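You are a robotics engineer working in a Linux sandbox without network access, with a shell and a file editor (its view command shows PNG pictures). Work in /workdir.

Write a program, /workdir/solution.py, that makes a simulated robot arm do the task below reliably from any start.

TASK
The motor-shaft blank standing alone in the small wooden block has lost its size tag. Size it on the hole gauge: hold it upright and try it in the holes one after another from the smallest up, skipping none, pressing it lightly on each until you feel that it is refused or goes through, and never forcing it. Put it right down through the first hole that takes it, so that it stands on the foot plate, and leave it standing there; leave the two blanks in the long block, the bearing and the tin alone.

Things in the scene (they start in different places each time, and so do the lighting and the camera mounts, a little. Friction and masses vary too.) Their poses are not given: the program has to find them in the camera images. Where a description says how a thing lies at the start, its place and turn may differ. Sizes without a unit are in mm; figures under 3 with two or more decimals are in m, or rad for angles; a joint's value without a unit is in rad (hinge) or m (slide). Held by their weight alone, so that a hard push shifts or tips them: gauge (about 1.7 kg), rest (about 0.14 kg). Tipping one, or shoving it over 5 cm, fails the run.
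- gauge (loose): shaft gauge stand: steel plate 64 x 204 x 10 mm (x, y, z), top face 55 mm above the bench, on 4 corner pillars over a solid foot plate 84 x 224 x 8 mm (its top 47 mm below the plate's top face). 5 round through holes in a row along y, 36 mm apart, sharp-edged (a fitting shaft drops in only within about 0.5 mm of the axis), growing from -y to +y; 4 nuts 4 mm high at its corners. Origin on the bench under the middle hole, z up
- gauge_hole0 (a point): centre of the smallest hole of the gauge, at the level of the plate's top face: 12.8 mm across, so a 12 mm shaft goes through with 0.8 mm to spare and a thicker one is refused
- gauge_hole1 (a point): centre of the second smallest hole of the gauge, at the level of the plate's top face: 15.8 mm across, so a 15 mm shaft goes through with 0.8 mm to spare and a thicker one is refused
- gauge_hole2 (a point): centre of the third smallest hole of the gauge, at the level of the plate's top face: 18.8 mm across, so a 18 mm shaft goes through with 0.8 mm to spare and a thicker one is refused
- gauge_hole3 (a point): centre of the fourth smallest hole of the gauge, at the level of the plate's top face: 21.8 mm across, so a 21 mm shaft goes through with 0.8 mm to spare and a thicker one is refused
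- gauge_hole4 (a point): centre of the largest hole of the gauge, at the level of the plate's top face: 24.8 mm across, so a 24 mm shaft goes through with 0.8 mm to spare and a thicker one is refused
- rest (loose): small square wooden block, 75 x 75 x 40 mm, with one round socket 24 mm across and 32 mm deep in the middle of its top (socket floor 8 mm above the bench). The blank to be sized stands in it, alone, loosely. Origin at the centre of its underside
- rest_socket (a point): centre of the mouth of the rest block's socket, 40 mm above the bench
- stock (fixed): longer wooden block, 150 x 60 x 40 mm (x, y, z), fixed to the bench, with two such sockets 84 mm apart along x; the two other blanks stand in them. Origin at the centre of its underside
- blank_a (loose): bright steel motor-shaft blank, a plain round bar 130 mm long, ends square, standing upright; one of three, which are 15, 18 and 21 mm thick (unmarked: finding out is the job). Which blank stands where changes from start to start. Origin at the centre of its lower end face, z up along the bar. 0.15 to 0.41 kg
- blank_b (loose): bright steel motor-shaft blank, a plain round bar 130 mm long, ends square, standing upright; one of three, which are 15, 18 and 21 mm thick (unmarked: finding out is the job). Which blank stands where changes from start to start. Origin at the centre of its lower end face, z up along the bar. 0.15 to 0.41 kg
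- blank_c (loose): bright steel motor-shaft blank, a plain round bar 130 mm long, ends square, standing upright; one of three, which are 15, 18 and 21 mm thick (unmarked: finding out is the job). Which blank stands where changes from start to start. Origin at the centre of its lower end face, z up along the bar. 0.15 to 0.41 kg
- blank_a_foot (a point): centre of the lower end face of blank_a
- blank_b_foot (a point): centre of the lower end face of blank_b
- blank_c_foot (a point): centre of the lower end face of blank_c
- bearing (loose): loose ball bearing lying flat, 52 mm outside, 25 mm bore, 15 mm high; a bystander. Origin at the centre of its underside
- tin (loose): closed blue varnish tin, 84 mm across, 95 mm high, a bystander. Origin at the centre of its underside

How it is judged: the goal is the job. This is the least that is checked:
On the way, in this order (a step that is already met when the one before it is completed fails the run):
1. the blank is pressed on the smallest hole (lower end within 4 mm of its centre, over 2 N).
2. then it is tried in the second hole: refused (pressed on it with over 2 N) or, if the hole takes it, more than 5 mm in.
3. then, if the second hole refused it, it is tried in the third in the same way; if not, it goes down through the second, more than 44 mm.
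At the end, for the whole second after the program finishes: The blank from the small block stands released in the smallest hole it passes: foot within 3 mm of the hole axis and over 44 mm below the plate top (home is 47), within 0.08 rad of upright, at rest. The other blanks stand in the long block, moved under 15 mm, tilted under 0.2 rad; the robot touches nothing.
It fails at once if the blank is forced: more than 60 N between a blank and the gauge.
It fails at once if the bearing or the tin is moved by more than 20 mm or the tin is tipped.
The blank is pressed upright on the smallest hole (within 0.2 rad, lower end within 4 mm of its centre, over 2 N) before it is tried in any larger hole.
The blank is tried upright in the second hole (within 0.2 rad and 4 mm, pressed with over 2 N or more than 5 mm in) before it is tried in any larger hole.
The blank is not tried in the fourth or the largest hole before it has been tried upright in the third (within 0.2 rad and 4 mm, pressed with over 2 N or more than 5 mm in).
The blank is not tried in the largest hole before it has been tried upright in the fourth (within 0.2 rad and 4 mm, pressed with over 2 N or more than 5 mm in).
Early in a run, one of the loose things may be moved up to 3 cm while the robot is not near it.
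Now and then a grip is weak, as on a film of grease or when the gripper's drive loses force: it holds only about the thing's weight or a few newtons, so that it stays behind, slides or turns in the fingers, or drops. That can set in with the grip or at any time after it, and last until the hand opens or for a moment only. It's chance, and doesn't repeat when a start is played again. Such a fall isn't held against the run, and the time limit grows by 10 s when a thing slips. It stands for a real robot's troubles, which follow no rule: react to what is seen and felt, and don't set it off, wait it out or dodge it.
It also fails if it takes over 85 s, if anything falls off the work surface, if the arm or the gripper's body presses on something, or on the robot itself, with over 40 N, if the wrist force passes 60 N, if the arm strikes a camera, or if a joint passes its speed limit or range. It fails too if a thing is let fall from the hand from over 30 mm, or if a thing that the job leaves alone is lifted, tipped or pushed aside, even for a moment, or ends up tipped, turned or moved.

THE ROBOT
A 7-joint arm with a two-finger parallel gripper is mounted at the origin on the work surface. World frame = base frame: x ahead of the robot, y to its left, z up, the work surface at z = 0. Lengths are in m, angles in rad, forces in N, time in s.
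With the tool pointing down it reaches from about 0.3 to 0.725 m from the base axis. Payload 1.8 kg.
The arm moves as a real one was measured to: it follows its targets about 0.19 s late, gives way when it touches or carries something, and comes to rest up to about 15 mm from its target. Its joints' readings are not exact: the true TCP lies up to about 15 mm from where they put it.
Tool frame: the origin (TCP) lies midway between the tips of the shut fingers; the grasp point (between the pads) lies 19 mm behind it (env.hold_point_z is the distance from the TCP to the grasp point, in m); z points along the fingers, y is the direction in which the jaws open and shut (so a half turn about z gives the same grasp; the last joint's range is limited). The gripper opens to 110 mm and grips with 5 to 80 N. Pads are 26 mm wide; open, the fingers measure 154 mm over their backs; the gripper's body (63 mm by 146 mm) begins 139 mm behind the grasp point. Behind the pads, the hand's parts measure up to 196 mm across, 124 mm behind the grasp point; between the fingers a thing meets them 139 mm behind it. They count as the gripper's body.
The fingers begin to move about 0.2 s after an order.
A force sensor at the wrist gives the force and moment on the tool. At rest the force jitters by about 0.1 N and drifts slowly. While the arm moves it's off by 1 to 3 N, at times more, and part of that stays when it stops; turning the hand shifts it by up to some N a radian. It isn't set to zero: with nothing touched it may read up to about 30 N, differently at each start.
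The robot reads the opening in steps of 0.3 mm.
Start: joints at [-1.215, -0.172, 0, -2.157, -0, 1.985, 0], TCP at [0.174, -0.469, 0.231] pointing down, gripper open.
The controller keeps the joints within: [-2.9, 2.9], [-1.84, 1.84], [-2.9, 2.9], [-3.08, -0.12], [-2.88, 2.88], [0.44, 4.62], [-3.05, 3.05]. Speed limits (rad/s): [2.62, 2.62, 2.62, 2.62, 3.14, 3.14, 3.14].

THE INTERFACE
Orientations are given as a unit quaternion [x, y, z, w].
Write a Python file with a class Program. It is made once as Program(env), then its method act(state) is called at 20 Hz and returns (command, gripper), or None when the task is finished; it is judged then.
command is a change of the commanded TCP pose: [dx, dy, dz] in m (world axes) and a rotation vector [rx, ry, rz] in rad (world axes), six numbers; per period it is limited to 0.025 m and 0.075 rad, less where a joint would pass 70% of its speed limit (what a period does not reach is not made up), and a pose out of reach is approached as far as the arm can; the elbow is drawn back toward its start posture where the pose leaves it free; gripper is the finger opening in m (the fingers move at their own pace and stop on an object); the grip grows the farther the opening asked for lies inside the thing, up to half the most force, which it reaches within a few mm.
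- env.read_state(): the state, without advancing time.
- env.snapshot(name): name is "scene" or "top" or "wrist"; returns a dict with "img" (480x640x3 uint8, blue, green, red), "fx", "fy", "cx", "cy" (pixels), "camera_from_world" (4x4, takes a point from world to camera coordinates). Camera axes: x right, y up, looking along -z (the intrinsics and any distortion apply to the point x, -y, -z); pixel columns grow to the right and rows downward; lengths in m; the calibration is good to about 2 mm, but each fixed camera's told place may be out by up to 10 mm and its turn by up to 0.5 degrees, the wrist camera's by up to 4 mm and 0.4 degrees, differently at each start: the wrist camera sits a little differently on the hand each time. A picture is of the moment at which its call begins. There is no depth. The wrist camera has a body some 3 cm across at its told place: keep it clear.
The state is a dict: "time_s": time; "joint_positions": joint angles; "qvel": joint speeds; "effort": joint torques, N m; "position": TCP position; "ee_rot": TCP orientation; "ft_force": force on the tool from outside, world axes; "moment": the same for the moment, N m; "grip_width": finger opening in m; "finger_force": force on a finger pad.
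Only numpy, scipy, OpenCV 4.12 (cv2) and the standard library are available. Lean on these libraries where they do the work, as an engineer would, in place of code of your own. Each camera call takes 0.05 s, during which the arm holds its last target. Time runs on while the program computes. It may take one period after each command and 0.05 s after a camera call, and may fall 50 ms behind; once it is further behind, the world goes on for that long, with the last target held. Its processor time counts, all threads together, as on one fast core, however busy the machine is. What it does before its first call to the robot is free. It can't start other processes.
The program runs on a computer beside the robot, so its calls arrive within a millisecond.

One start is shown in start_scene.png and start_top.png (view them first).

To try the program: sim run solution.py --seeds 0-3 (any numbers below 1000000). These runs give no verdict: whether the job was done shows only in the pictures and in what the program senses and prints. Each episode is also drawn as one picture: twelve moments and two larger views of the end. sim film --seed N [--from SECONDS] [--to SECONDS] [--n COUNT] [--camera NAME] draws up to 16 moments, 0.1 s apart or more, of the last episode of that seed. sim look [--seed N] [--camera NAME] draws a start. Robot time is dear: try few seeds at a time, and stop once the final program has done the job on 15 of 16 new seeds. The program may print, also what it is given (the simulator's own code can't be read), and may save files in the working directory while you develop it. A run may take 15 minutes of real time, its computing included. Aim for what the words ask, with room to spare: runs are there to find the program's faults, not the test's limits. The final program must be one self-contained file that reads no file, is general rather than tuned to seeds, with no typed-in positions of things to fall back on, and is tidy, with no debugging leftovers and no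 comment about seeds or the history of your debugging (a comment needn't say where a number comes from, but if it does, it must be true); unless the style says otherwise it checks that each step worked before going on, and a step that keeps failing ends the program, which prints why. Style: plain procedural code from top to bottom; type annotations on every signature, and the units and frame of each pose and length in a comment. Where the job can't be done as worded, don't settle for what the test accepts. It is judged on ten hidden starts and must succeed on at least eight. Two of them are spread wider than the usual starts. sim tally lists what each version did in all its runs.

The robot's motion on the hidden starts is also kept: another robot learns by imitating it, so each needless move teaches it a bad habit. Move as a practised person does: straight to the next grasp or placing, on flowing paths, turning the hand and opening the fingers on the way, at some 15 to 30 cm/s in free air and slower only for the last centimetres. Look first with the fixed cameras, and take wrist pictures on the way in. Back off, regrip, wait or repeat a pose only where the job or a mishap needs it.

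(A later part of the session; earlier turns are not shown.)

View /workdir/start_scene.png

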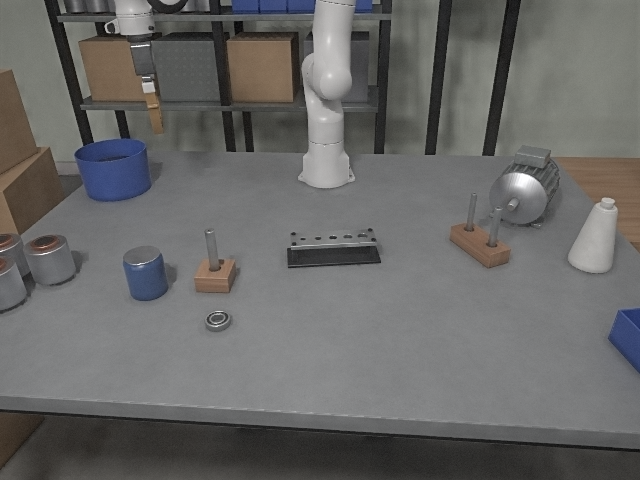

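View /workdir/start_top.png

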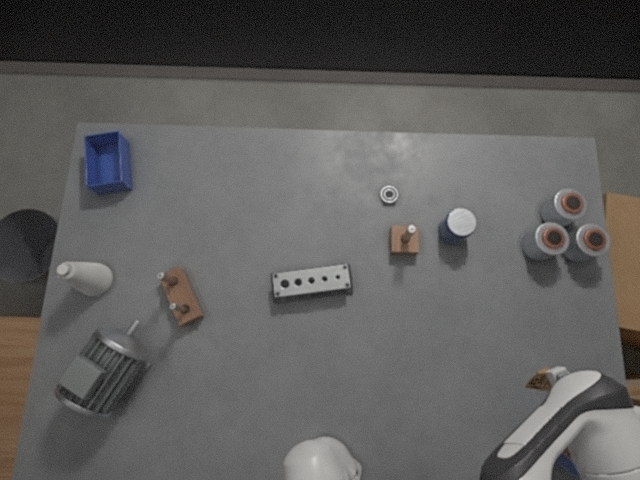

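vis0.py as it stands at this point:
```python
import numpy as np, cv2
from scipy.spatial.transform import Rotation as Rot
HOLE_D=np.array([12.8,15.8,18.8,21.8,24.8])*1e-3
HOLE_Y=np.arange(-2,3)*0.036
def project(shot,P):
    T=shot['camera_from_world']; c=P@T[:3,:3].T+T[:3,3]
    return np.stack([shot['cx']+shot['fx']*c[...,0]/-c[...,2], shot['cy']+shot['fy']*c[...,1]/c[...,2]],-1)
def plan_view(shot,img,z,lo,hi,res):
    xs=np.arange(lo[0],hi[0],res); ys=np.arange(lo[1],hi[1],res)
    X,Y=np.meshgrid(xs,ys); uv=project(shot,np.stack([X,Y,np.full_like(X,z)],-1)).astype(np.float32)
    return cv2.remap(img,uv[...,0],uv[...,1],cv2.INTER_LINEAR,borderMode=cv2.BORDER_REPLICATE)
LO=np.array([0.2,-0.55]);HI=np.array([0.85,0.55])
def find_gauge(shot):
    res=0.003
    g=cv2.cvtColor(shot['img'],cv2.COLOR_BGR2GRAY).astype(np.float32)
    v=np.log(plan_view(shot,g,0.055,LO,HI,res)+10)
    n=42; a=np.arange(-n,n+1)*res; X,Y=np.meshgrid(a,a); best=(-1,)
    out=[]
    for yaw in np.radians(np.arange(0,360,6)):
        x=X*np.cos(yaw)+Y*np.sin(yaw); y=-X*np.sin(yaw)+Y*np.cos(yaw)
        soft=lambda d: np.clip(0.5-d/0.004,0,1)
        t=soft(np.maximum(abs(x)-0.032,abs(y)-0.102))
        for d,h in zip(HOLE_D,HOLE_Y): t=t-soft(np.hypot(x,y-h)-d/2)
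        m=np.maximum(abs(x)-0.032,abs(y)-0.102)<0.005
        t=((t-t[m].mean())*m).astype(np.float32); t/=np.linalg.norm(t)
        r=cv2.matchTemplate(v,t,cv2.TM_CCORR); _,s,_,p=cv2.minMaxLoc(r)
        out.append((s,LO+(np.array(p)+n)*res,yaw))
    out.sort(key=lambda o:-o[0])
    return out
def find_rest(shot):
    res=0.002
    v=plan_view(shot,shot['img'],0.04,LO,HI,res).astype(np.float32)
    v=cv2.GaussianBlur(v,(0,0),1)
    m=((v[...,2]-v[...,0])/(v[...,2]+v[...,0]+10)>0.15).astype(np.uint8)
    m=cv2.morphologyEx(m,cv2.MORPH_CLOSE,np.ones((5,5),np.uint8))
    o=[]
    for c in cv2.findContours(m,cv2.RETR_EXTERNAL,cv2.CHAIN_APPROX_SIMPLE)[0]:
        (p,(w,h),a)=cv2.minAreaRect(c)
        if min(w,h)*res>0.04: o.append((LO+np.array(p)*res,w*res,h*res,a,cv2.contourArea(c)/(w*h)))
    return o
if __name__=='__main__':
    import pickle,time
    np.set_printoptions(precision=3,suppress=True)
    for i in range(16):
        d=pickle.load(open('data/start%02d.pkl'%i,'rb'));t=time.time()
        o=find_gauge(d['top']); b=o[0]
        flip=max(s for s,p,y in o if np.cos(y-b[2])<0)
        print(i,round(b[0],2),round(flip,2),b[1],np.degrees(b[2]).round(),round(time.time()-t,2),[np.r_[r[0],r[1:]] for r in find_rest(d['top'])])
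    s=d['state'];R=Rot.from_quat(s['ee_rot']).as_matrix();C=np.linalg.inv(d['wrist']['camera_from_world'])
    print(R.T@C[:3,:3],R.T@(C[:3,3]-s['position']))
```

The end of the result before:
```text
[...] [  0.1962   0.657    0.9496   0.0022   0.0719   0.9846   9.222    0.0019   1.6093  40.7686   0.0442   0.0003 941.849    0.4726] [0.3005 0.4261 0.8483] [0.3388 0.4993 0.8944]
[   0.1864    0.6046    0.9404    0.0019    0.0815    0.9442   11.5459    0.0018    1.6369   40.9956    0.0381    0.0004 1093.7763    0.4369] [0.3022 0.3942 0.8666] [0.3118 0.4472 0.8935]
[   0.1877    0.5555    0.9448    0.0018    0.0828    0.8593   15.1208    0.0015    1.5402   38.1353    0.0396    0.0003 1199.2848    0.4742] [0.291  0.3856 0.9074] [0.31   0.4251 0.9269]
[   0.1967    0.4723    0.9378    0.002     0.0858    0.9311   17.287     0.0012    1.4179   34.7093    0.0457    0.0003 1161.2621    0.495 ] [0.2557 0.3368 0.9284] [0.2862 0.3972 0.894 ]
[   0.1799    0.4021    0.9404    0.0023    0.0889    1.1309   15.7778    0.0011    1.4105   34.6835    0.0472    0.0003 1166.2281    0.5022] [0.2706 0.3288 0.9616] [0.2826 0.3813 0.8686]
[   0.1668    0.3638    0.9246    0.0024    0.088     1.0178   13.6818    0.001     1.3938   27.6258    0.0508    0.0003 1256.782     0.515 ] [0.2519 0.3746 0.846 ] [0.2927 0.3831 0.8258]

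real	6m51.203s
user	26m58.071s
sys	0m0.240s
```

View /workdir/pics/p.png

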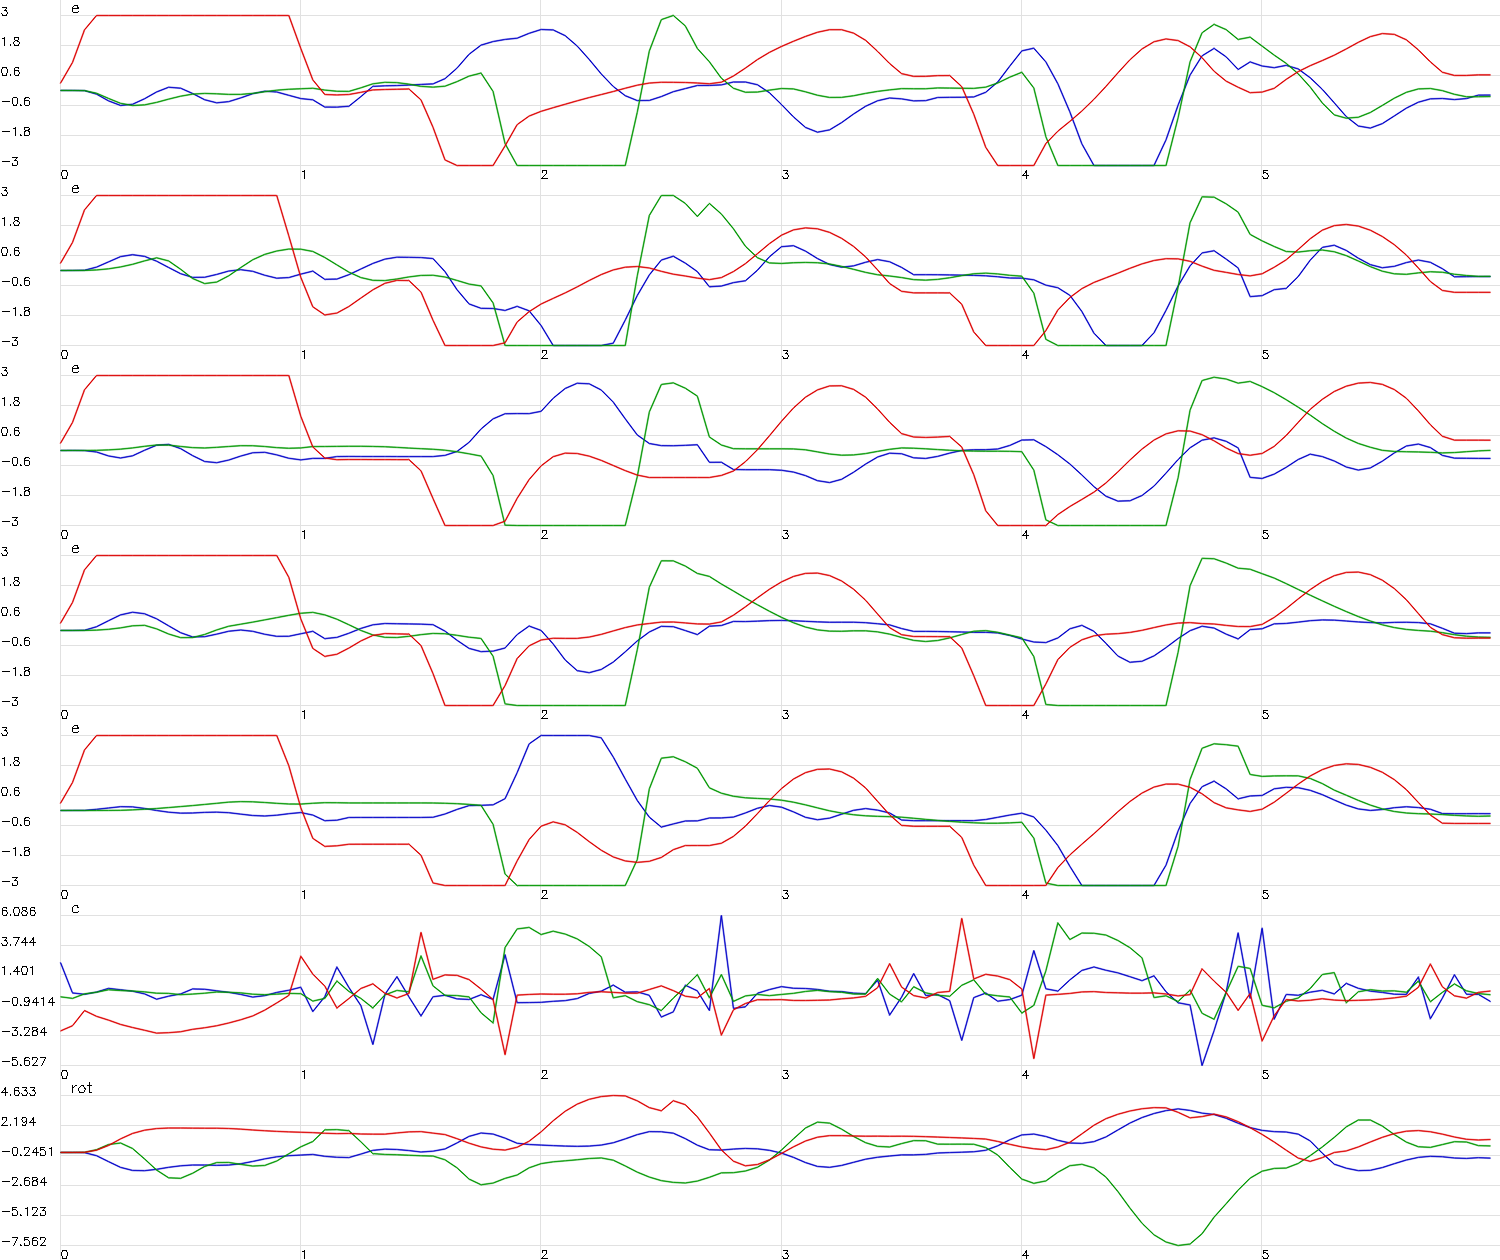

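```bash
cd /workdir; mkdir -p src; cat > src/a_head.py <<'E'
"""Size the motor-shaft blank on the hole gauge and leave it standing in the first hole that takes it.

Lengths are in m, angles in rad, forces in N and times in s; poses are 4x4 matrices. Frames:
  world  the robot's base frame as its joint readings and told camera poses put it, z up
  tool   origin at the TCP, z along the fingers, y across the jaws, the wrist camera on +x
  gauge  origin at the centre of the middle hole in the plate's top face, holes growing along +y
Steps that take time are generators which yield one (command, gripper opening) per period.
"""
from dataclasses import dataclass, field
from typing import Any, Callable, Generator, Optional

import cv2
import numpy as np
from scipy.optimize import least_squares
from scipy.spatial.transform import Rotation

Array = np.ndarray
Shot = dict[str, Any]                       # a camera picture with its calibration
Order = tuple[Array, float]                 # pose change (world; m, rad) and finger opening (m)
Steps = Generator[Order, None, Any]

PERIOD = 0.05                               # s
UP = np.array([0.0, 0.0, 1.0])              # world

# The things.
BLANK_LENGTH = 0.130                        # m
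BLANK_SIZES = np.array([0.015, 0.018, 0.021])                    # m, diameters
DOT_RADIUS = 0.0023                         # m, dark centre mark on a blank's end face
HOLE_SIZES = np.array([0.0128, 0.0158, 0.0188, 0.0218, 0.0248])  # m, diameters
HOLES = np.array([[0.0, 0.036 * k, 0.0] for k in range(-2, 3)])  # m, gauge frame
PLATE_HALF = np.array([0.032, 0.102])       # m, gauge frame x and y
PLATE_TOP = 0.055                           # m above the bench
HOME_DEPTH = 0.047                          # m, plate's top face to the foot plate
REST_HALF = 0.0375                          # m, half the small block's side
REST_TOP = 0.040                            # m above the bench
SOCKET_DEPTH = 0.032                        # m
REACH_LOW = np.array([0.20, -0.60])         # m, world x and y: corners of the area searched
REACH_HIGH = np.array([0.85, 0.60])

# The arm: modified DH rows (a in m, d in m, sine of the twist) and its measured response.
LINKS = [(0, 0.333, 0), (0, 0, -1), (0, 0.316, 1), (0.0825, 0, 1),
         (-0.0825, 0.384, -1), (0, 0, 1), (0.088, 0, 1)]
TCP_TO_FLANGE = 0.2413                      # m, along tool -z
JOINT_SPRING = np.array([40.0, 30, 50, 25, 35, 25, 10])            # N m/rad
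FLANGE_SPRING = np.array([400.0, 400, 400, 15, 15, 15])            # N/m and N m/rad
JOINT_FRICTION = np.array([0.85, 0.9, 0.7, 0.85, 0.6, 0.6, 0.38])  # N m
ELBOW_PULL = np.array([0, 0, 0.036, 0, 0.036, 0, 0])               # share of the angle per period
LAG_DECAY = 0.63                            # share of the following error left after a period

# The way of working.
GRIP_DEPTH = 0.045                          # m, blank's top face behind the TCP
STICK_OUT = BLANK_LENGTH - GRIP_DEPTH       # m, blank's foot beyond the TCP
JAWS_WIDE = 0.075                           # m, opening on the way to the blank
TRAVEL_SPEED = 0.21                         # m/s, mean over a stroke in free air
PRESS_FORCE = 4.5                           # N


class JobFailed(Exception):
    """A step kept failing; the message says why."""


# ---------------------------------------------------------------- geometry

def make_pose(position: Array, rotation: Array) -> Array:
    """Pose from a position (m) and a rotation matrix, both in the parent frame."""
    pose = np.eye(4)
    pose[:3, :3], pose[:3, 3] = rotation, position
    return pose


def turn(rotvec: Array) -> Array:
    """Rotation matrix of a rotation vector (rad)."""
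    return cv2.Rodrigues(np.asarray(rotvec, float))[0]


def transform(pose: Array, points: Array) -> Array:
    """Points (m) given in the pose's own frame, expressed in its parent frame."""
    return points @ pose[:3, :3].T + pose[:3, 3]


def difference(goal: Array, start: Array) -> Array:
    """Shift (m) and rotation vector (rad), world axes, that take one pose to the other."""
    rotvec = Rotation.from_matrix(goal[:3, :3] @ start[:3, :3].T).as_rotvec()
    return np.r_[goal[:3, 3] - start[:3, 3], rotvec]


def displaced(pose: Array, change: Array) -> Array:
    """The pose after a shift (m) and a turn about its own origin (rad), parent axes."""
    return make_pose(pose[:3, 3] + change[:3], turn(change[3:6]) @ pose[:3, :3])


def advanced(pose: Array, distance: float) -> Array:
    """The pose moved along its own z by a distance (m)."""
    return make_pose(pose[:3, 3] + distance * pose[:3, 2], pose[:3, :3])


def heading(pose: Array) -> float:
    """Direction (rad about world z) of the pose's x axis."""
    return float(np.arctan2(pose[1, 0], pose[0, 0]))


def pointing_down(yaw: float) -> Array:
    """Tool rotation (world) with the fingers down and tool x at the yaw (rad about world z)."""
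    return turn(yaw * UP) @ np.diag([1.0, -1.0, -1.0])


def circle(count: int) -> Array:
    """Unit vectors evenly spread round the xy plane."""
    angles = np.arange(count) * 2 * np.pi / count
    return np.c_[np.cos(angles), np.sin(angles), np.zeros(count)]

E
cat > src/b_vision.py <<'E'

# ---------------------------------------------------------------- seeing

def project(shot: Shot, points: Array) -> Array:
    """Pixel (column, row) of world points (m)."""
    seen = transform(shot["camera_from_world"], points)
    return np.stack([shot["cx"] - shot["fx"] * seen[..., 0] / seen[..., 2],
                     shot["cy"] + shot["fy"] * seen[..., 1] / seen[..., 2]], axis=-1)


def camera_place(shot: Shot) -> Array:
    """The camera's position (m, world)."""
    return np.linalg.inv(shot["camera_from_world"])[:3, 3]


def slide_to_height(shot: Shot, point: Array, height: float) -> Array:
    """The point (m, world) at a height (m, world z) on the same line of sight as the given one."""
    eye = camera_place(shot)
    return eye + (point - eye) * (height - eye[2]) / (point[2] - eye[2])


def sample(image: Array, pixels: Array) -> Array:
    """Image values at a 2-D array of pixels."""
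    return cv2.remap(image, pixels.astype(np.float32), None, cv2.INTER_LINEAR, borderMode=cv2.BORDER_REPLICATE)


def brightness(shot: Shot) -> Array:
    """The picture in grey levels."""
    return cv2.cvtColor(shot["img"], cv2.COLOR_BGR2GRAY).astype(np.float32)


def woodiness(shot: Shot) -> Array:
    """Red over blue per pixel, about 0 on the bench and on steel and 0.25 on wood."""
    blue, _, red = cv2.split(shot["img"].astype(np.float32))
    tint = (red - blue) / (red + blue + 10)
    return tint - np.median(tint[::8, ::8])


def plan_view(shot: Shot, image: Array, low: Array, high: Array, height: float, cell: float) -> Array:
    """The image laid on a level plane (height in m, world z); columns are world x and rows world y,
    from low to high (m) in cells of the given size (m)."""
    size = np.round((high - low) / cell).astype(int) + 1
    corners = np.array([[0, 0], [1, 0], [1, 1], [0, 1]]) * size
    pixels = project(shot, np.c_[low + corners * cell, np.full(4, height)])
    warp = cv2.getPerspectiveTransform(corners.astype(np.float32), pixels.astype(np.float32))
    return cv2.warpPerspective(image, warp, tuple(size), flags=cv2.INTER_LINEAR | cv2.WARP_INVERSE_MAP,
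                               borderMode=cv2.BORDER_REPLICATE)


def best_match(view: Array, low: Array, cell: float, half: float, yaws: Array,
               pattern: Callable[[Array, Array], Array]) -> tuple[float, Array, float]:
    """Score, place (m, world xy) and yaw (rad) at which a pattern answers most strongly in a plan view.
    The pattern gives weights over its own x and y (m), which reach out to half (m)."""
    reach = int(half / cell)
    x, y = np.meshgrid(*[np.arange(-reach, reach + 1) * cell] * 2)
    best = (-np.inf, low, 0.0)
    for yaw in yaws:
        weights = pattern(x * np.cos(yaw) + y * np.sin(yaw), y * np.cos(yaw) - x * np.sin(yaw))
        _, score, _, where = cv2.minMaxLoc(cv2.matchTemplate(view, weights.astype(np.float32), cv2.TM_CCORR))
        if score > best[0]:
            best = (score, low + (np.array(where) + reach) * cell, float(yaw))
    return best


def gauge_pattern(x: Array, y: Array) -> Array:
    """Weights over gauge x and y (m) that compare the plate with its holes and its surround."""
    beyond = np.maximum(abs(x) - PLATE_HALF[0], abs(y) - PLATE_HALF[1])
    holes = sum(np.clip(0.5 + (size / 2 - np.hypot(x, y - hole[1])) / 0.004, 0, 1)
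                for size, hole in zip(HOLE_SIZES, HOLES))
    plate = np.clip(0.5 - beyond / 0.004, 0, 1) - holes
    surround = (beyond > 0) & (beyond < 0.006)
    return plate / plate.sum() - 0.7 * holes / holes.sum() - 0.3 * surround / surround.sum()


def rest_pattern(x: Array, y: Array) -> Array:
    """Weights over the small block's x and y (m) that compare its top with the bench on every side."""
    beyond = np.maximum(abs(x), abs(y)) - REST_HALF
    top = (beyond < 0) & (np.hypot(x, y) > 0.018)
    surround = (beyond > 0.002) & (beyond < 0.022)
    return top / top.sum() - 3.0 * surround / surround.sum()


def dot_pattern(x: Array, y: Array) -> Array:
    """Weights over x and y (m) that compare a blank's end face with its centre mark."""
    radius = np.hypot(x, y)
    dot, face = radius < 0.8 * DOT_RADIUS, (radius > 1.4 * DOT_RADIUS) & (radius < 0.006)
    return face / face.sum() - dot / dot.sum()


def spot_gauge(shot: Shot, low: Array, high: Array, height: float, yaws: Array) -> Optional[Array]:
    """Rough gauge pose (world), sought between two corners (m, world xy) with the plate at a height (m)."""
    cell, half = 0.003, 0.115               # m
    view = np.log(plan_view(shot, brightness(shot), low - half, high + half, height, cell) + 10)
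    score, place, yaw = best_match(view, low - half, cell, half, yaws, gauge_pattern)
    return make_pose(np.r_[place, height], turn(yaw * UP)) if score > 0.2 else None


def spot_rest(shot: Shot, low: Array, high: Array, height: float) -> Optional[Array]:
    """Rough pose (world) of the small block's top face, sought between two corners (m, world xy)
    at a height (m, world z)."""
    cell, half = 0.003, 0.085               # m
    view = np.clip(plan_view(shot, woodiness(shot), low - half, high + half, height, cell), 0, 0.15)
    score, place, yaw = best_match(view, low - half, cell, half, np.radians(np.arange(0, 90, 10)), rest_pattern)
    return make_pose(np.r_[place, height], turn(yaw * UP)) if score > 0.02 else None


def find_edges(shot: Shot, image: Array, points: Array, towards: Array, reach: float) -> tuple[Array, Array, Array]:
    """Steepest rise of the image within reach (pixels) of each point (m, world), going in the given
    world direction. Returns the edge pixels, the search directions in the image and the steepnesses."""
    pixels = project(shot, points)
    normals = project(shot, points + 1e-4 * towards) - pixels
    normals /= np.linalg.norm(normals, axis=1, keepdims=True)
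    offsets = np.arange(-reach - 1, reach + 1.01, 0.25)
    profiles = sample(image, pixels[:, None] + offsets[None, :, None] * normals[:, None])
    slopes = cv2.GaussianBlur(np.gradient(profiles, 0.25, axis=1), (13, 1), 2.0)
    rows, peak = np.arange(len(points)), slopes[:, 4:-4].argmax(axis=1) + 4
    before, top, after = (slopes[rows, peak + k] for k in (-1, 0, 1))
    shift = np.clip(0.5 * (after - before) / (2 * top - before - after + 1e-9), -1, 1)
    inside = (pixels > reach).all(axis=1) & (pixels < np.array(image.shape[::-1]) - reach).all(axis=1)
    return pixels + (offsets[peak] + 0.25 * shift)[:, None] * normals, normals, top * inside


def fit_outline(shot: Shot, image: Array, pose: Array, points: Array, towards: Array, least_slope: float,
                leeway: Array, reaches: tuple[float, ...]) -> tuple[Array, Array]:
    """Refine a pose (world) so that its outline points (m, own frame) fall on edges that rise in the given
    directions (own frame). leeway is the expected error of the pose (m, rad; world axes) and reaches are
    the search widths (pixels) of the passes. Returns the pose and which points found their edge."""
    change = np.zeros(6)
    for reach in reaches:
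        now = displaced(pose, change * leeway)
        edges, normals, slopes = find_edges(shot, image, transform(now, points), towards @ now[:3, :3].T, reach)
        clear = slopes > least_slope

        def misses(trial: Array) -> Array:
            """Distances (pixels) of the outline from its edges, then the pull of the starting pose."""
            pixels = project(shot, transform(displaced(pose, trial * leeway), points))
            return np.r_[((pixels - edges) * normals).sum(axis=1) * clear, 0.5 * trial]

        fit = least_squares(misses, change, loss="cauchy", f_scale=0.25 * reach, max_nfev=5)
        change = fit.x
    return displaced(pose, change * leeway), clear & (abs(fit.fun[:-6]) < 1.0)


def rectangle_outline(half: Array, count: int) -> tuple[Array, Array]:
    """Points (m, own frame) along a rectangle of the given half sides (m), and the inward directions."""
    along = np.linspace(-0.9, 0.9, count)[:, None]
    outwards = circle(4).round()
    points = [(side + along * np.cross(UP, side)) * np.r_[half, 0] for side in outwards]
    return np.vstack(points), -np.repeat(outwards, count, axis=0)


def in_plain_view(shot: Shot, points: Array, width: float) -> Array:
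    """Which world points (m) a wrist picture shows past the fingers, at an opening of width (m)."""
    to_tool = np.linalg.inv(shot["tool"])
    eye, rays = transform(to_tool, camera_place(shot)), transform(to_tool, points)
    x, y, _ = (eye + (rays - eye) * (eye[2] / (eye[2] - rays[:, 2:]))).T    # m, tool frame, at the fingertips
    behind = 0.019 - x
    return (behind < 0) | (abs(y) > width / 2 + 0.008 + 2.3 * behind) | (abs(y) < width / 2 - 0.010)


def measure_rest(shot: Shot, guess: Array, spread: float) -> Optional[Array]:
    """Pose (world) of the small block's top face in a wrist picture, within spread (m) of a guess."""
    rough = spot_rest(shot, guess[:2, 3] - spread, guess[:2, 3] + spread, guess[2, 3])
    if rough is None:
        return None
    points, inwards = rectangle_outline(np.full(2, REST_HALF), 16)
    facing = ((transform(np.linalg.inv(rough), camera_place(shot)) - points) * inwards).sum(axis=1) < 0
    points[facing, 2] = -REST_TOP           # a side that faces the camera shows its lower edge
    keep = in_plain_view(shot, transform(rough, points), shot["width"])
    if keep.sum() < 40:
        return None
    leeway = np.array([0.01, 0.01, 0.008, 1e-4, 1e-4, 0.15])
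    pose, found = fit_outline(shot, woodiness(shot), rough, points[keep], inwards[keep], 0.015, leeway, (8, 3))
    return pose if found.sum() > 32 else None


def measure_gauge(shot: Shot, guess: Array, foot: Array, spread: float) -> Optional[Array]:
    """Gauge pose (world) in a wrist picture, within spread (m) of a guess, leaving out what the fingers
    and the blank with its foot at the given place (m, world) hide."""
    if spread > 0.004:
        yaws = heading(guess) + np.radians(np.arange(-12, 13, 3))
        guess = spot_gauge(shot, guess[:2, 3] - spread, guess[:2, 3] + spread, guess[2, 3], yaws)
        if guess is None:
            return None
    points, towards = rectangle_outline(PLATE_HALF, 12)
    rim = circle(24)
    points = np.vstack([points] + [hole + rim * size / 2 for hole, size in zip(HOLES, HOLE_SIZES)])
    towards = np.vstack([towards] + [rim] * len(HOLES))
    places = transform(guess, points)
    strip = project(shot, np.linspace(foot, shot["tool"][:3, 3], 8))
    apart = np.linalg.norm(project(shot, places)[:, None] - strip, axis=2).min(axis=1)     # pixels
    keep = in_plain_view(shot, places, shot["width"]) & (apart > 21)
    if keep.sum() < 80:
        return None
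    leeway = np.array([0.01, 0.01, 0.01, 0.012, 0.012, 0.05])
    pose, found = fit_outline(shot, brightness(shot), guess, points[keep], towards[keep], 3.0, leeway, (6, 3, 2))
    return pose if found.mean() > 0.6 else None


def spot_end_face(shot: Shot, guess: Array, spread: float) -> Optional[Array]:
    """Centre (m, world) of an upright blank's top face, within spread (m) of a guess and at its height."""
    cell, half = 0.0005, 0.0065             # m
    low = guess[:2] - spread - half
    view = np.log(plan_view(shot, brightness(shot), low, guess[:2] + spread + half, guess[2], cell) + 10)
    reach = int(half / cell)
    x, y = np.meshgrid(*[np.arange(-reach, reach + 1) * cell] * 2)
    weights = dot_pattern(x, y).astype(np.float32)
    darkest_face = cv2.erode(cv2.GaussianBlur(view, (0, 0), 1.0), (weights > 0).astype(np.uint8))
    contrast = darkest_face + cv2.filter2D(view, -1, np.minimum(weights, 0))
    contrast = cv2.GaussianBlur(contrast, (0, 0), 1.0)[reach:-reach, reach:-reach]
    _, score, _, where = cv2.minMaxLoc(contrast)
    return np.r_[low + (np.array(where) + reach) * cell, guess[2]] if score > 0.05 else None

E
cat > src/c_motion.py <<'E'

# ---------------------------------------------------------------- moving

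@dataclass
class Robot:
    """What the program keeps about the arm from one period to the next."""
    env: Any
    state: dict[str, Any]
    origin: Array                           # TCP pose (world) from which the running strokes start
    commanded: Array                        # TCP pose (world) last sent
    planned: Array                          # pose (world) of the servo point in the last period
    strokes: list[tuple[float, float, Array]] = field(default_factory=list)  # start, duration (s), change
    lag: Array = field(default_factory=lambda: np.zeros(6))        # m, rad, world: expected following error
    pace: Array = field(default_factory=lambda: np.zeros(6))       # m, rad, world: last period's planned step
    bias: Array = field(default_factory=lambda: np.zeros(7))       # N m, integral action
    push: Array = field(default_factory=lambda: np.zeros(3))       # N, world: force to exert at the servo point
    forces: list[Array] = field(default_factory=list)              # N, world: one reading per period
    clock: float = 0.0                      # s, how far the strokes have been played
    opening: float = JAWS_WIDE              # m
    pressing: bool = False                  # whether the height is left to the push


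def tool_pose(state: dict[str, Any]) -> Array:
    """TCP pose (world) as read."""
    return make_pose(state["position"], Rotation.from_quat(state["ee_rot"]).as_matrix())


def jacobian(joints: Array, point: Array) -> Array:
    """Jacobian (world axes) of a point (m, world) carried by the hand, at the given joint angles (rad)."""
    frame, columns = np.eye(4), []
    for (a, d, twist), angle in zip(LINKS, joints):
        c, s, straight = np.cos(angle), np.sin(angle), 1 - abs(twist)
        frame = frame @ np.array([[c, -s, 0, a], [s * straight, c * straight, -twist, -twist * d],
                                  [s * twist, c * twist, straight, straight * d], [0, 0, 0, 1]])
        columns.append(np.r_[np.cross(frame[:3, 2], point - frame[:3, 3]), frame[:3, 2]])
    return np.array(columns).T


def path_pose(robot: Robot, time: float) -> Array:
    """Planned TCP pose (world) at a time (s): the sum of the minimum-jerk strokes."""
    pose = robot.origin
    for start, duration, change in robot.strokes:
        u = min(max((time - start) / duration, 0.0), 1.0)
        pose = displaced(pose, change * u ** 3 * (10 - 15 * u + 6 * u * u))
    return pose


def destination(robot: Robot) -> Array:
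    """TCP pose (world) at which the running strokes end."""
    return path_pose(robot, np.inf)


def time_left(robot: Robot) -> float:
    """Time (s) until the running strokes end."""
    return max([start + duration - robot.clock for start, duration, _ in robot.strokes], default=0.0)


def glide(robot: Robot, goal: Array, duration: float, delay: float = 0.0) -> None:
    """Blend in a stroke that makes the path end at a TCP pose (world); duration and delay in s."""
    robot.strokes.append((robot.clock + delay, duration, difference(goal, destination(robot))))


def shift(robot: Robot, change: Array, duration: float, delay: float = 0.0) -> None:
    """Blend in a stroke that moves the TCP by a change (m, world); duration and delay in s."""
    robot.strokes.append((robot.clock + delay, duration, np.r_[change, 0, 0, 0]))


def stroke_time(start: Array, goal: Array) -> float:
    """Time (s) for a stroke in free air between two TCP poses (world)."""
    change = difference(goal, start)
    return 0.4 + max(np.linalg.norm(change[:3]) / TRAVEL_SPEED, np.linalg.norm(change[3:]) / 0.8)


def restart_path(robot: Robot, pose: Array) -> None:
    """Drop the running strokes and stand at a TCP pose (world)."""
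    robot.origin, robot.strokes = pose, []
    robot.planned = advanced(pose, STICK_OUT)
    robot.lag, robot.pace = np.zeros(6), np.zeros(6)


def servo(robot: Robot, periods: int) -> Order:
    """The order that follows the path for the next periods. The arm is a soft spring with dry friction in
    its joints, so the torque that overcomes friction and error is turned into an offset of the target.
    What is held on the path is the servo point, where the foot of a held blank lies."""
    robot.clock += periods * PERIOD
    while robot.strokes and robot.strokes[0][0] + robot.strokes[0][1] <= robot.clock + 1e-6:
        robot.origin = displaced(robot.origin, robot.strokes.pop(0)[2])
    goal = advanced(path_pose(robot, robot.clock - (periods - 1) * PERIOD / 2), STICK_OUT)
    joints, tool = robot.state["joint_positions"], tool_pose(robot.state)
    here = advanced(tool, STICK_OUT)
    jac = jacobian(joints, here[:3, 3])
    flange_jac = jacobian(joints, advanced(tool, -TCP_TO_FLANGE)[:3, 3])
    inverse = np.linalg.pinv(jac)
    spring = np.diag(JOINT_SPRING) + flange_jac.T * FLANGE_SPRING @ flange_jac

    robot.lag = (robot.lag + robot.pace) * LAG_DECAY
    expected_speed = robot.lag * (1 / LAG_DECAY - 1) / PERIOD
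    error = difference(robot.planned, here) - robot.pace - robot.lag
    error -= 0.08 * (jac @ robot.state["qvel"] - expected_speed)
    error[2] *= 0.0 if robot.pressing else 0.6
    error /= 1 + (np.linalg.norm(expected_speed[:3]) / 0.08) ** 2     # the lag is only roughly known at speed
    robot.pace, robot.planned = difference(goal, robot.planned), goal

    joint_error = inverse @ error
    elbow_drift = (np.eye(7) - inverse @ jac) @ (-ELBOW_PULL * joints)
    intent = joint_error + 12 * (inverse @ robot.pace + elbow_drift)
    robot.bias += PERIOD * (0.6 * spring @ np.clip(joint_error, -0.002, 0.002)
                            + 1100 * jac[:2].T @ np.clip(error[:2], -0.001, 0.001))
    torque = (0.9 * JOINT_FRICTION * np.clip(intent / 0.002, -1, 1) + robot.bias
              + jac[:3].T @ (robot.push + np.r_[35 * error[:2], 0]))
    target = advanced(displaced(goal, 0.25 * error + jac @ np.linalg.solve(spring, torque)), -STICK_OUT)

    command = difference(target, robot.commanded)
    command /= max(1.0, np.linalg.norm(command[:3]) / 0.0245, np.linalg.norm(command[3:]) / 0.074)
    robot.commanded = displaced(robot.commanded, command)
    return command, robot.opening


def tick(robot: Robot) -> Steps:
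    """Follow the path for one period."""
    yield servo(robot, 1)


def follow(robot: Robot, duration: float) -> Steps:
    """Follow the path for a duration (s)."""
    for _ in range(round(duration / PERIOD)):
        yield from tick(robot)


def look(robot: Robot) -> Steps:
    """Take a wrist picture without breaking stride; returns it with the TCP pose (world) and opening (m)."""
    yield servo(robot, 2)
    shot = robot.env.snapshot("wrist")
    shot["tool"], shot["width"] = tool_pose(robot.state), robot.state["grip_width"]
    return shot


def felt(robot: Robot, periods: int) -> Array:
    """Mean force reading (N, world) over the last periods."""
    return np.mean(robot.forces[-periods:], axis=0)

E
cat > src/z_prog.py <<'E'

class Program:
    """Plays the job one period at a time."""

    def __init__(self, env: Any) -> None:
        state = env.read_state()
        start = tool_pose(state)            # TCP pose, world
        self.robot = Robot(env, state, start, start, advanced(start, STICK_OUT))
        self.steps = run_job(self.robot)

    def act(self, state: dict[str, Any]) -> Optional[Order]:
        self.robot.state = state
        self.robot.forces.append(np.array(state["ft_force"]))
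        return next(self.steps, None)
E
cat > src/probe_job.py <<'E'
def run_job(robot):
    top=robot.env.snapshot('top')
    gauge=spot_gauge(top,REACH_LOW,REACH_HIGH,PLATE_TOP,np.radians(np.arange(0,360,6)))
    rest=spot_rest(top,REACH_LOW,REACH_HIGH,REST_TOP)
    R=pointing_down(heading(gauge))
    goal=make_pose(rest[:3,3]+0.135*UP,R); T=stroke_time(robot.origin,goal); glide(robot,goal,T)
    yield from follow(robot,T*0.7)
    for k in range(4):
        shot=yield from look(robot)
        r=measure_rest(shot,rest,0.06)
        e=None
        if r is not None:
            rest=r; e=spot_end_face(shot,rest[:3,3]+0.098*UP,0.015)
            if e is not None: end=e; glide(robot,make_pose(e+0.037*UP,R),0.5)
        print(robot.state['time_s'],None if r is None else r[:3,3],e)
        yield from follow(robot,0.2)
    glide(robot,make_pose(end-GRIP_DEPTH*UP,R),0.9)
    yield from follow(robot,1.2)
    yield from look(robot)
    robot.opening=0.0
    yield from follow(robot,0.9)
    yield from look(robot)
    print(robot.state['grip_width'],robot.state['finger_force'])
    shift(robot,0.085*UP,0.9)
    goal=make_pose(transform(gauge,HOLES[0])+(0.03+STICK_OUT)*UP,R);T=stroke_time(destination(robot),goal);glide(robot,goal,T,0.7)
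    yield from follow(robot,0.7+0.5*T)
    spread=0.05
    for k in range(5):
        shot=yield from look(robot)
        g=measure_gauge(shot,gauge,advanced(shot['tool'],STICK_OUT)[:3,3],spread)
        print(robot.state['time_s'],None if g is None else (g[:3,3],Rotation.from_matrix(g[:3,:3]).as_rotvec()))
        if g is not None:
            gauge=g; spread=0; glide(robot,make_pose(transform(gauge,HOLES[0])+(0.03+STICK_OUT)*UP,R),0.5)
        yield from follow(robot,0.2)
    for h in range(3):
        glide(robot,make_pose(transform(gauge,HOLES[h])+(0.006+STICK_OUT)*UP,R),0.7)
        yield from follow(robot,1.2)
        yield from look(robot)
        f0=felt(robot,6)
        shift(robot,-0.016*UP,2.0)
        while time_left(robot)>0 and felt(robot,1)[2]-f0[2]<1.5: yield from tick(robot)
        p=destination(robot);p[2,3]=robot.state['position'][2];restart_path(robot,p)
        print('touch',robot.state['time_s'],advanced(tool_pose(robot.state),STICK_OUT)[:3,3]-transform(gauge,HOLES[h]))
        robot.pressing=True;robot.push=-4.5*UP
        yield from follow(robot,0.7)
        yield from look(robot)
        print(felt(robot,4)-f0,robot.state['position']-p[:3,3])
        robot.pressing=False;robot.push=0*UP
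        shift(robot,0.008*UP,0.4)
        yield from follow(robot,0.5)
E
cat > src/dev.py <<'E'

import pickle as _pk, time as _tm
np.set_printoptions(precision=4,suppress=True,linewidth=160)
_P=Program
class _Env:
    def __init__(s,e): s.e=e; s.shots=[]
    def read_state(s): return s.e.read_state()
    def snapshot(s,n):
        d=s.e.snapshot(n); d['name']=n; d['t']=s.now; s.shots.append(d); return d
class Program(_P):
    def __init__(s,env):
        s.e=_Env(env); s.e.now=0; s.log=[]; super().__init__(s.e); s.fn=None
    def dump(s):
        import hashlib
        key=hashlib.md5(s.e.shots[0]['camera_from_world'].tobytes()).hexdigest()[:6]
        _pk.dump((s.log,s.e.shots),open('/workdir/data/r_%s.pkl'%key,'wb')); print('KEY',key)
    def act(s,st):
        s.e.now=st['time_s']
        try: r=super().act(st)
        except Exception:
            import traceback; print(traceback.format_exc()); r=None
        if r is None: s.dump()
        else: s.log.append((st,s.robot.planned.copy(),s.robot.commanded.copy(),r[1]))
        return r
E
cat src/{a_head,b_vision,c_motion}.py > lib.py
python3 - <<'E'
from lib import *
import pickle,time,glob
np.set_printoptions(precision=4,suppress=True,linewidth=160)
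import lib
bm=lib.best_match
def w(*a):
    r=bm(*a);print('%.3f'%r[0],end=' ');return r
lib.best_match=w
for i in range(16):
    top=pickle.load(open('data/start%02d.pkl'%i,'rb'))['top'];t=time.process_time()
    g=spot_gauge(top,REACH_LOW,REACH_HIGH,PLATE_TOP,np.radians(np.arange(0,360,6)));r=spot_rest(top,REACH_LOW,REACH_HIGH,REST_TOP)
    print(i,g[:2,3],np.degrees(heading(g)).round(),r[:2,3],round(time.process_time()-t,2))
log,shots=pickle.load(open(glob.glob('data/x*')[0],'rb'))
for s,st in shots[:16]:
    s['tool']=tool_pose(st);s['width']=st['grip_width'];t=time.process_time()
    if st['time_s']<6:
        r=measure_rest(s,make_pose([.527,-.262,.04],np.eye(3)),.06);print(st['time_s'],None if r is None else (r[:3,3],spot_end_face(s,r[:3,3]+.098*UP,.015)),time.process_time()-t)
    else:
        g=measure_gauge(s,make_pose([.428,.149,.055],turn(.31*UP)),advanced(s['tool'],.085)[:3,3],.05);print(st['time_s'],None if g is None else (g[:3,3],Rotation.from_matrix(g[:3,:3]).as_rotvec()),time.process_time()-t)
E
```

```text
0.711 0.080 0 [0.427 0.152] 18.0 [ 0.607 -0.601] 0.1
0.802 0.069 1 [ 0.58  -0.016] -18.0 [ 0.463 -0.205] 0.09
0.651 0.065 2 [0.517 0.122] -18.0 [ 0.25 -0.55] 0.1
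0.662 0.085 3 [ 0.556 -0.037] 6.0 [ 0.394 -0.268] 0.09
0.787 0.076 4 [0.499 0.098] -18.0 [ 0.379 -0.277] 0.1
0.656 0.073 5 [0.61  0.074] -6.0 [ 0.427 -0.322] 0.09
0.605 0.070 6 [ 0.433 -0.034] -6.0 [ 0.622 -0.178] 0.09
0.851 0.078 7 [0.496 0.104] 12.0 [ 0.577 -0.166] 0.09
0.708 0.071 8 [ 0.646 -0.073] 12.0 [ 0.466 -0.25 ] 0.09
0.648 0.092 9 [0.493 0.188] -12.0 [ 0.58  -0.208] 0.09
0.579 0.075 10 [0.61  0.095] -12.0 [ 0.451 -0.28 ] 0.1
0.867 0.077 11 [0.478 0.029] -12.0 [ 0.46  -0.241] 0.09
0.845 0.071 12 [ 0.43  -0.064] -18.0 [ 0.496 -0.238] 0.09
0.503 0.088 13 [0.589 0.203] -12.0 [ 0.568 -0.169] 0.1
0.846 0.086 14 [0.511 0.08 ] 12.0 [ 0.421 -0.178] 0.1
0.677 0.082 15 [0.517 0.083] -18.0 [ 0.355 -0.34 ] 0.1
0.042 0.4 None 0.018115843999999992
-0.001 0.85 None 0.007844916000000257
0.085 1.3 None 0.016654023000000073
0.110 1.75 (array([ 0.5399, -0.2926,  0.0473]), array([ 0.5379, -0.2891,  0.1453])) 0.0190099039999998
0.111 2.2 (array([ 0.5394, -0.2902,  0.0515]), array([ 0.5374, -0.2862,  0.1495])) 0.01924450500000008
0.103 3.5 (array([ 0.5377, -0.2918,  0.0434]), array([ 0.5362, -0.2873,  0.1414])) 0.01845492400000026
0.088 4.75 (array([ 0.5367, -0.2911,  0.0415]), array([ 0.5352, -0.2871,  0.1395])) 0.018405956000000057
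0.053 5.15 (array([ 0.5368, -0.291 ,  0.0418]), None) 0.018606112999999702
0.025 5.6 (array([ 0.5361, -0.2977,  0.027 ]), array([ 0.5316, -0.2937,  0.125 ])) 0.019118023999999956
0.689 6.05 (array([0.469 , 0.1221, 0.0541]), array([-0.0127, -0.0494,  0.2932])) 0.017954602999999736
0.655 6.5 (array([0.4692, 0.124 , 0.0584]), array([-0.0089, -0.0553,  0.2938])) 0.01803273300000008
0.597 6.95 (array([0.4689, 0.1259, 0.06  ]), array([-0.0094, -0.0737,  0.2948])) 0.018142043000000108
0.576 8.25 (array([0.4687, 0.1265, 0.06  ]), array([-0.0097, -0.0713,  0.2951])) 0.017850213000000004
0.538 9.9 (array([0.4678, 0.1275, 0.0599]), array([-0.0074, -0.0537,  0.2957])) 0.018249153999999823
0.542 11.45 (array([0.4678, 0.1277, 0.0599]), array([-0.0067, -0.0597,  0.2962])) 0.017870664999999786
0.540 14.0 (array([0.4677, 0.1279, 0.0599]), array([-0.0084, -0.0508,  0.2957])) 0.018261824999999732
```

```bash
cd /workdir; python3 - <<'E'
s=open('src/b_vision.py').read()
s=s.replace("surround = (beyond > 0.002) & (beyond < 0.022)\n    return top / top.sum() - 3.0 * surround / surround.sum()","surround = (beyond > 0.008) & (beyond < 0.022)\n    return top / top.sum() - 1.5 * surround / surround.sum()")
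s=s.replace("height, cell), 0, 0.15)\n","height, cell) / 0.1 - 0.3, 0, 1)\n").replace("if score > 0.02 else None","if score > 0.6 else None")
s=s.replace("now = displaced(pose, change * leeway)","now = pose @ displaced(np.eye(4), change * leeway)").replace("transform(displaced(pose, trial * leeway), points)","transform(pose @ displaced(np.eye(4), trial * leeway), points)").replace("return displaced(pose, change * leeway), clear","return pose @ displaced(np.eye(4), change * leeway), clear").replace("(m, rad; world axes) and reaches","(m, rad; own axes) and reaches")
s=s.replace("[0.01, 0.01, 0.01, 0.012, 0.012, 0.05]","[0.01, 0.01, 0.01, 0.015, 1e-4, 0.05]")
open('src/b_vision.py','w').write(s)
E
cat src/{a_head,b_vision,c_motion}.py > lib.py
python3 - <<'E'
from lib import *
import pickle,time,glob
np.set_printoptions(precision=4,suppress=True,linewidth=160)
import lib
bm=lib.best_match
def w(v,low,cell,*a):
    r=bm(v,low,cell,*a);v=v.copy();p=((r[1]-low)/cell).astype(int);v[p[1]-20:p[1]+20,p[0]-20:p[0]+20]=0;r2=bm(v,low,cell,*a);print('%.3f %.3f'%(r[0],r2[0]),r2[1],end=' ');return r
lib.best_match=w
for i in range(16):
    top=pickle.load(open('data/start%02d.pkl'%i,'rb'))['top'];t=time.process_time()
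    r=spot_rest(top,REACH_LOW,REACH_HIGH,REST_TOP)
    print(i,r[:2,3])
E
sed -i 's/measure_rest(shot,rest,0.06)/measure_rest(shot,rest,0.08)/; s/spread=0.05/spread=0.08/' src/probe_job.py
cat src/{a_head,b_vision,c_motion,probe_job,z_prog,dev}.py > probe3.py
```

```text
0.901 0.682 [0.502 0.347] 0 [ 0.526 -0.259]
0.926 0.699 [0.577 0.368] 1 [ 0.463 -0.205]
0.946 0.683 [0.598 0.353] 2 [ 0.625 -0.244]
0.967 0.647 [0.556 0.311] 3 [ 0.397 -0.268]
0.919 0.671 [0.553 0.329] 4 [ 0.379 -0.277]
0.923 0.635 [0.421 0.323] 5 [ 0.424 -0.322]
0.964 0.670 [0.46  0.419] 6 [ 0.622 -0.178]
0.949 0.631 [0.43  0.335] 7 [ 0.577 -0.169]
0.912 0.631 [0.4  0.32] 8 [ 0.466 -0.25 ]
0.966 0.648 [0.499 0.419] 9 [ 0.58  -0.208]
0.925 0.678 [0.571 0.377] 10 [ 0.451 -0.28 ]
0.947 0.690 [0.496 0.467] 11 [ 0.46  -0.241]
0.895 0.653 [0.451 0.353] 12 [ 0.496 -0.238]
0.920 0.538 [0.538 0.443] 13 [ 0.565 -0.169]
0.943 0.611 [0.61  0.269] 14 [ 0.421 -0.178]
0.911 0.703 [0.562 0.302] 15 [ 0.355 -0.337]
```

```bash
cd /workdir; sim run probe3.py --seeds 0-2
```

```text
seed 0: ran (19.22 s, 0.07 s of it while the program computed)
  peaks (forces smoothed over 0.04 s; joint_speed as a share of its limit): {'wrist_N': 4.93, 'joint_speed': 0.16}
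  printed:
    1.775 [ 0.4623 -0.2216  0.0467] [ 0.4618 -0.2206  0.1447]
    2.075 [ 0.4637 -0.2209  0.0511] [ 0.4627 -0.2199  0.1491]
    2.375 [ 0.4628 -0.22    0.0477] [ 0.4623 -0.219   0.1457]
    2.675 [ 0.4632 -0.2204  0.049 ] [ 0.4627 -0.2189  0.147 ]
    0.01525 39.957159076002426
    6.575 (array([ 0.5853, -0.0454,  0.059 ]), array([-0.0021,  0.0004, -0.3587]))
    6.875 (array([ 0.5853, -0.0442,  0.0601]), array([-0.0033,  0.0006, -0.3589]))
    7.175 (array([ 0.5853, -0.0437,  0.0603]), array([-0.0059,  0.0011, -0.359 ]))
    7.475 (array([ 0.5854, -0.0438,  0.0601]), array([-0.0055,  0.001 , -0.3587]))
    7.775 (array([ 0.5855, -0.0438,  0.0604]), array([-0.0065,  0.0012, -0.358 ]))
    touch 9.975 [ 0.0004 -0.0005  0.0019]
    [-0.025  -0.0433  7.5452] [ 0.0005 -0.0002 -0.0002]
    touch 13.275 [ 0.0005 -0.0006  0.0023]
    [-0.278  -0.6748  7.0185] [ 0.0006 -0.0004 -0.0003]
    touch 16.625 [ 0.0003 -0.0002  0.0026]
    [-0.6506  0.2816  6.312 ] [ 0.0004 -0.0003 -0.0002]
    KEY 6ff141
seed 1: ran (21.26 s, 0.06 s of it while the program computed)
  peaks (forces smoothed over 0.04 s; joint_speed as a share of its limit): {'wrist_N': 5.34, 'joint_speed': 0.21}
  printed:
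    1.8083 [ 0.5388 -0.2918  0.052 ] [ 0.5373 -0.2883  0.15  ]
    2.1083 [ 0.5394 -0.2901  0.0511] [ 0.5374 -0.2861  0.1491]
    2.4083 [ 0.5375 -0.2903  0.0449] [ 0.5365 -0.2868  0.1429]
    2.7083 [ 0.5366 -0.2906  0.0425] [ 0.5356 -0.2871  0.1405]
    0.0183 39.97474474017508
    7.1083 None
    7.4083 (array([0.4688, 0.1234, 0.0545]), array([-0.0094, -0.0015,  0.2927]))
    7.7083 (array([0.4691, 0.1242, 0.0582]), array([-0.0148, -0.0023,  0.2935]))
    8.0083 (array([0.469 , 0.1248, 0.0585]), array([-0.0153, -0.0024,  0.2927]))
    8.3083 (array([0.4691, 0.1248, 0.0586]), array([-0.0157, -0.0024,  0.2917]))
    touch 11.0083 [ 0.0005  0.     -0.0054]
    [0.5359 0.0203 5.7322] [ 0.0006  0.0001 -0.0001]
    touch 14.8083 [-0.0001  0.0003 -0.0049]
    [-0.2441  0.2163  4.3818] [ 0.0003  0.0003 -0.0001]
    touch 18.6583 [-0.0001  0.     -0.0043]
    [ 0.4099 -0.5311  4.479 ] [ 0.0003  0.0001 -0.0001]
    KEY fd685e
seed 2: ran (20.27 s, 0.07 s of it while the program computed)
  peaks (forces smoothed over 0.04 s; joint_speed as a share of its limit): {'wrist_N': 4.86, 'joint_speed': 0.29}
  printed:
    2.1167 [ 0.6258 -0.2629  0.0442] [ 0.6243 -0.2599  0.1422]
    2.4167 [ 0.6262 -0.2629  0.0517] [ 0.6242 -0.2594  0.1497]
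    2.7167 [ 0.6262 -0.2619  0.05  ] [ 0.6247 -0.2584  0.148 ]
    3.0167 [ 0.6261 -0.2615  0.0487] [ 0.6246 -0.2585  0.1467]
    0.0183 39.949183606295264
    7.3167 None
    7.6167 (array([0.5319, 0.1251, 0.0504]), array([ 0.0016, -0.0002, -0.3215]))
    7.9167 (array([0.5319, 0.124 , 0.0529]), array([ 0.0179, -0.0029, -0.3222]))
    8.2167 (array([0.5326, 0.1229, 0.0581]), array([-0.0045,  0.0007, -0.3149]))
    8.5167 (array([0.5326, 0.123 , 0.0581]), array([-0.0047,  0.0007, -0.3158]))
    touch 10.8167 [0.0007 0.     0.0005]
    [ 0.1551 -0.4156  6.9193] [ 0.0007 -0.0001 -0.0002]
    touch 14.2167 [ 0.0001 -0.0003  0.0008]
    [-0.096  -0.2034  5.8926] [ 0.0003 -0.0002 -0.0001]
    touch 17.6667 [-0.0001 -0.0004  0.001 ]
    [-0.1051 -0.1915  6.55  ] [ 0.0001 -0.0002 -0.0001]
    KEY c3f336
seed 0 drawn, picture: /workdir/pics/film_21_0.png
seed 1 drawn, picture: /workdir/pics/film_21_1.png
seed 2 drawn, picture: /workdir/pics/film_21_2.png
3 run
```

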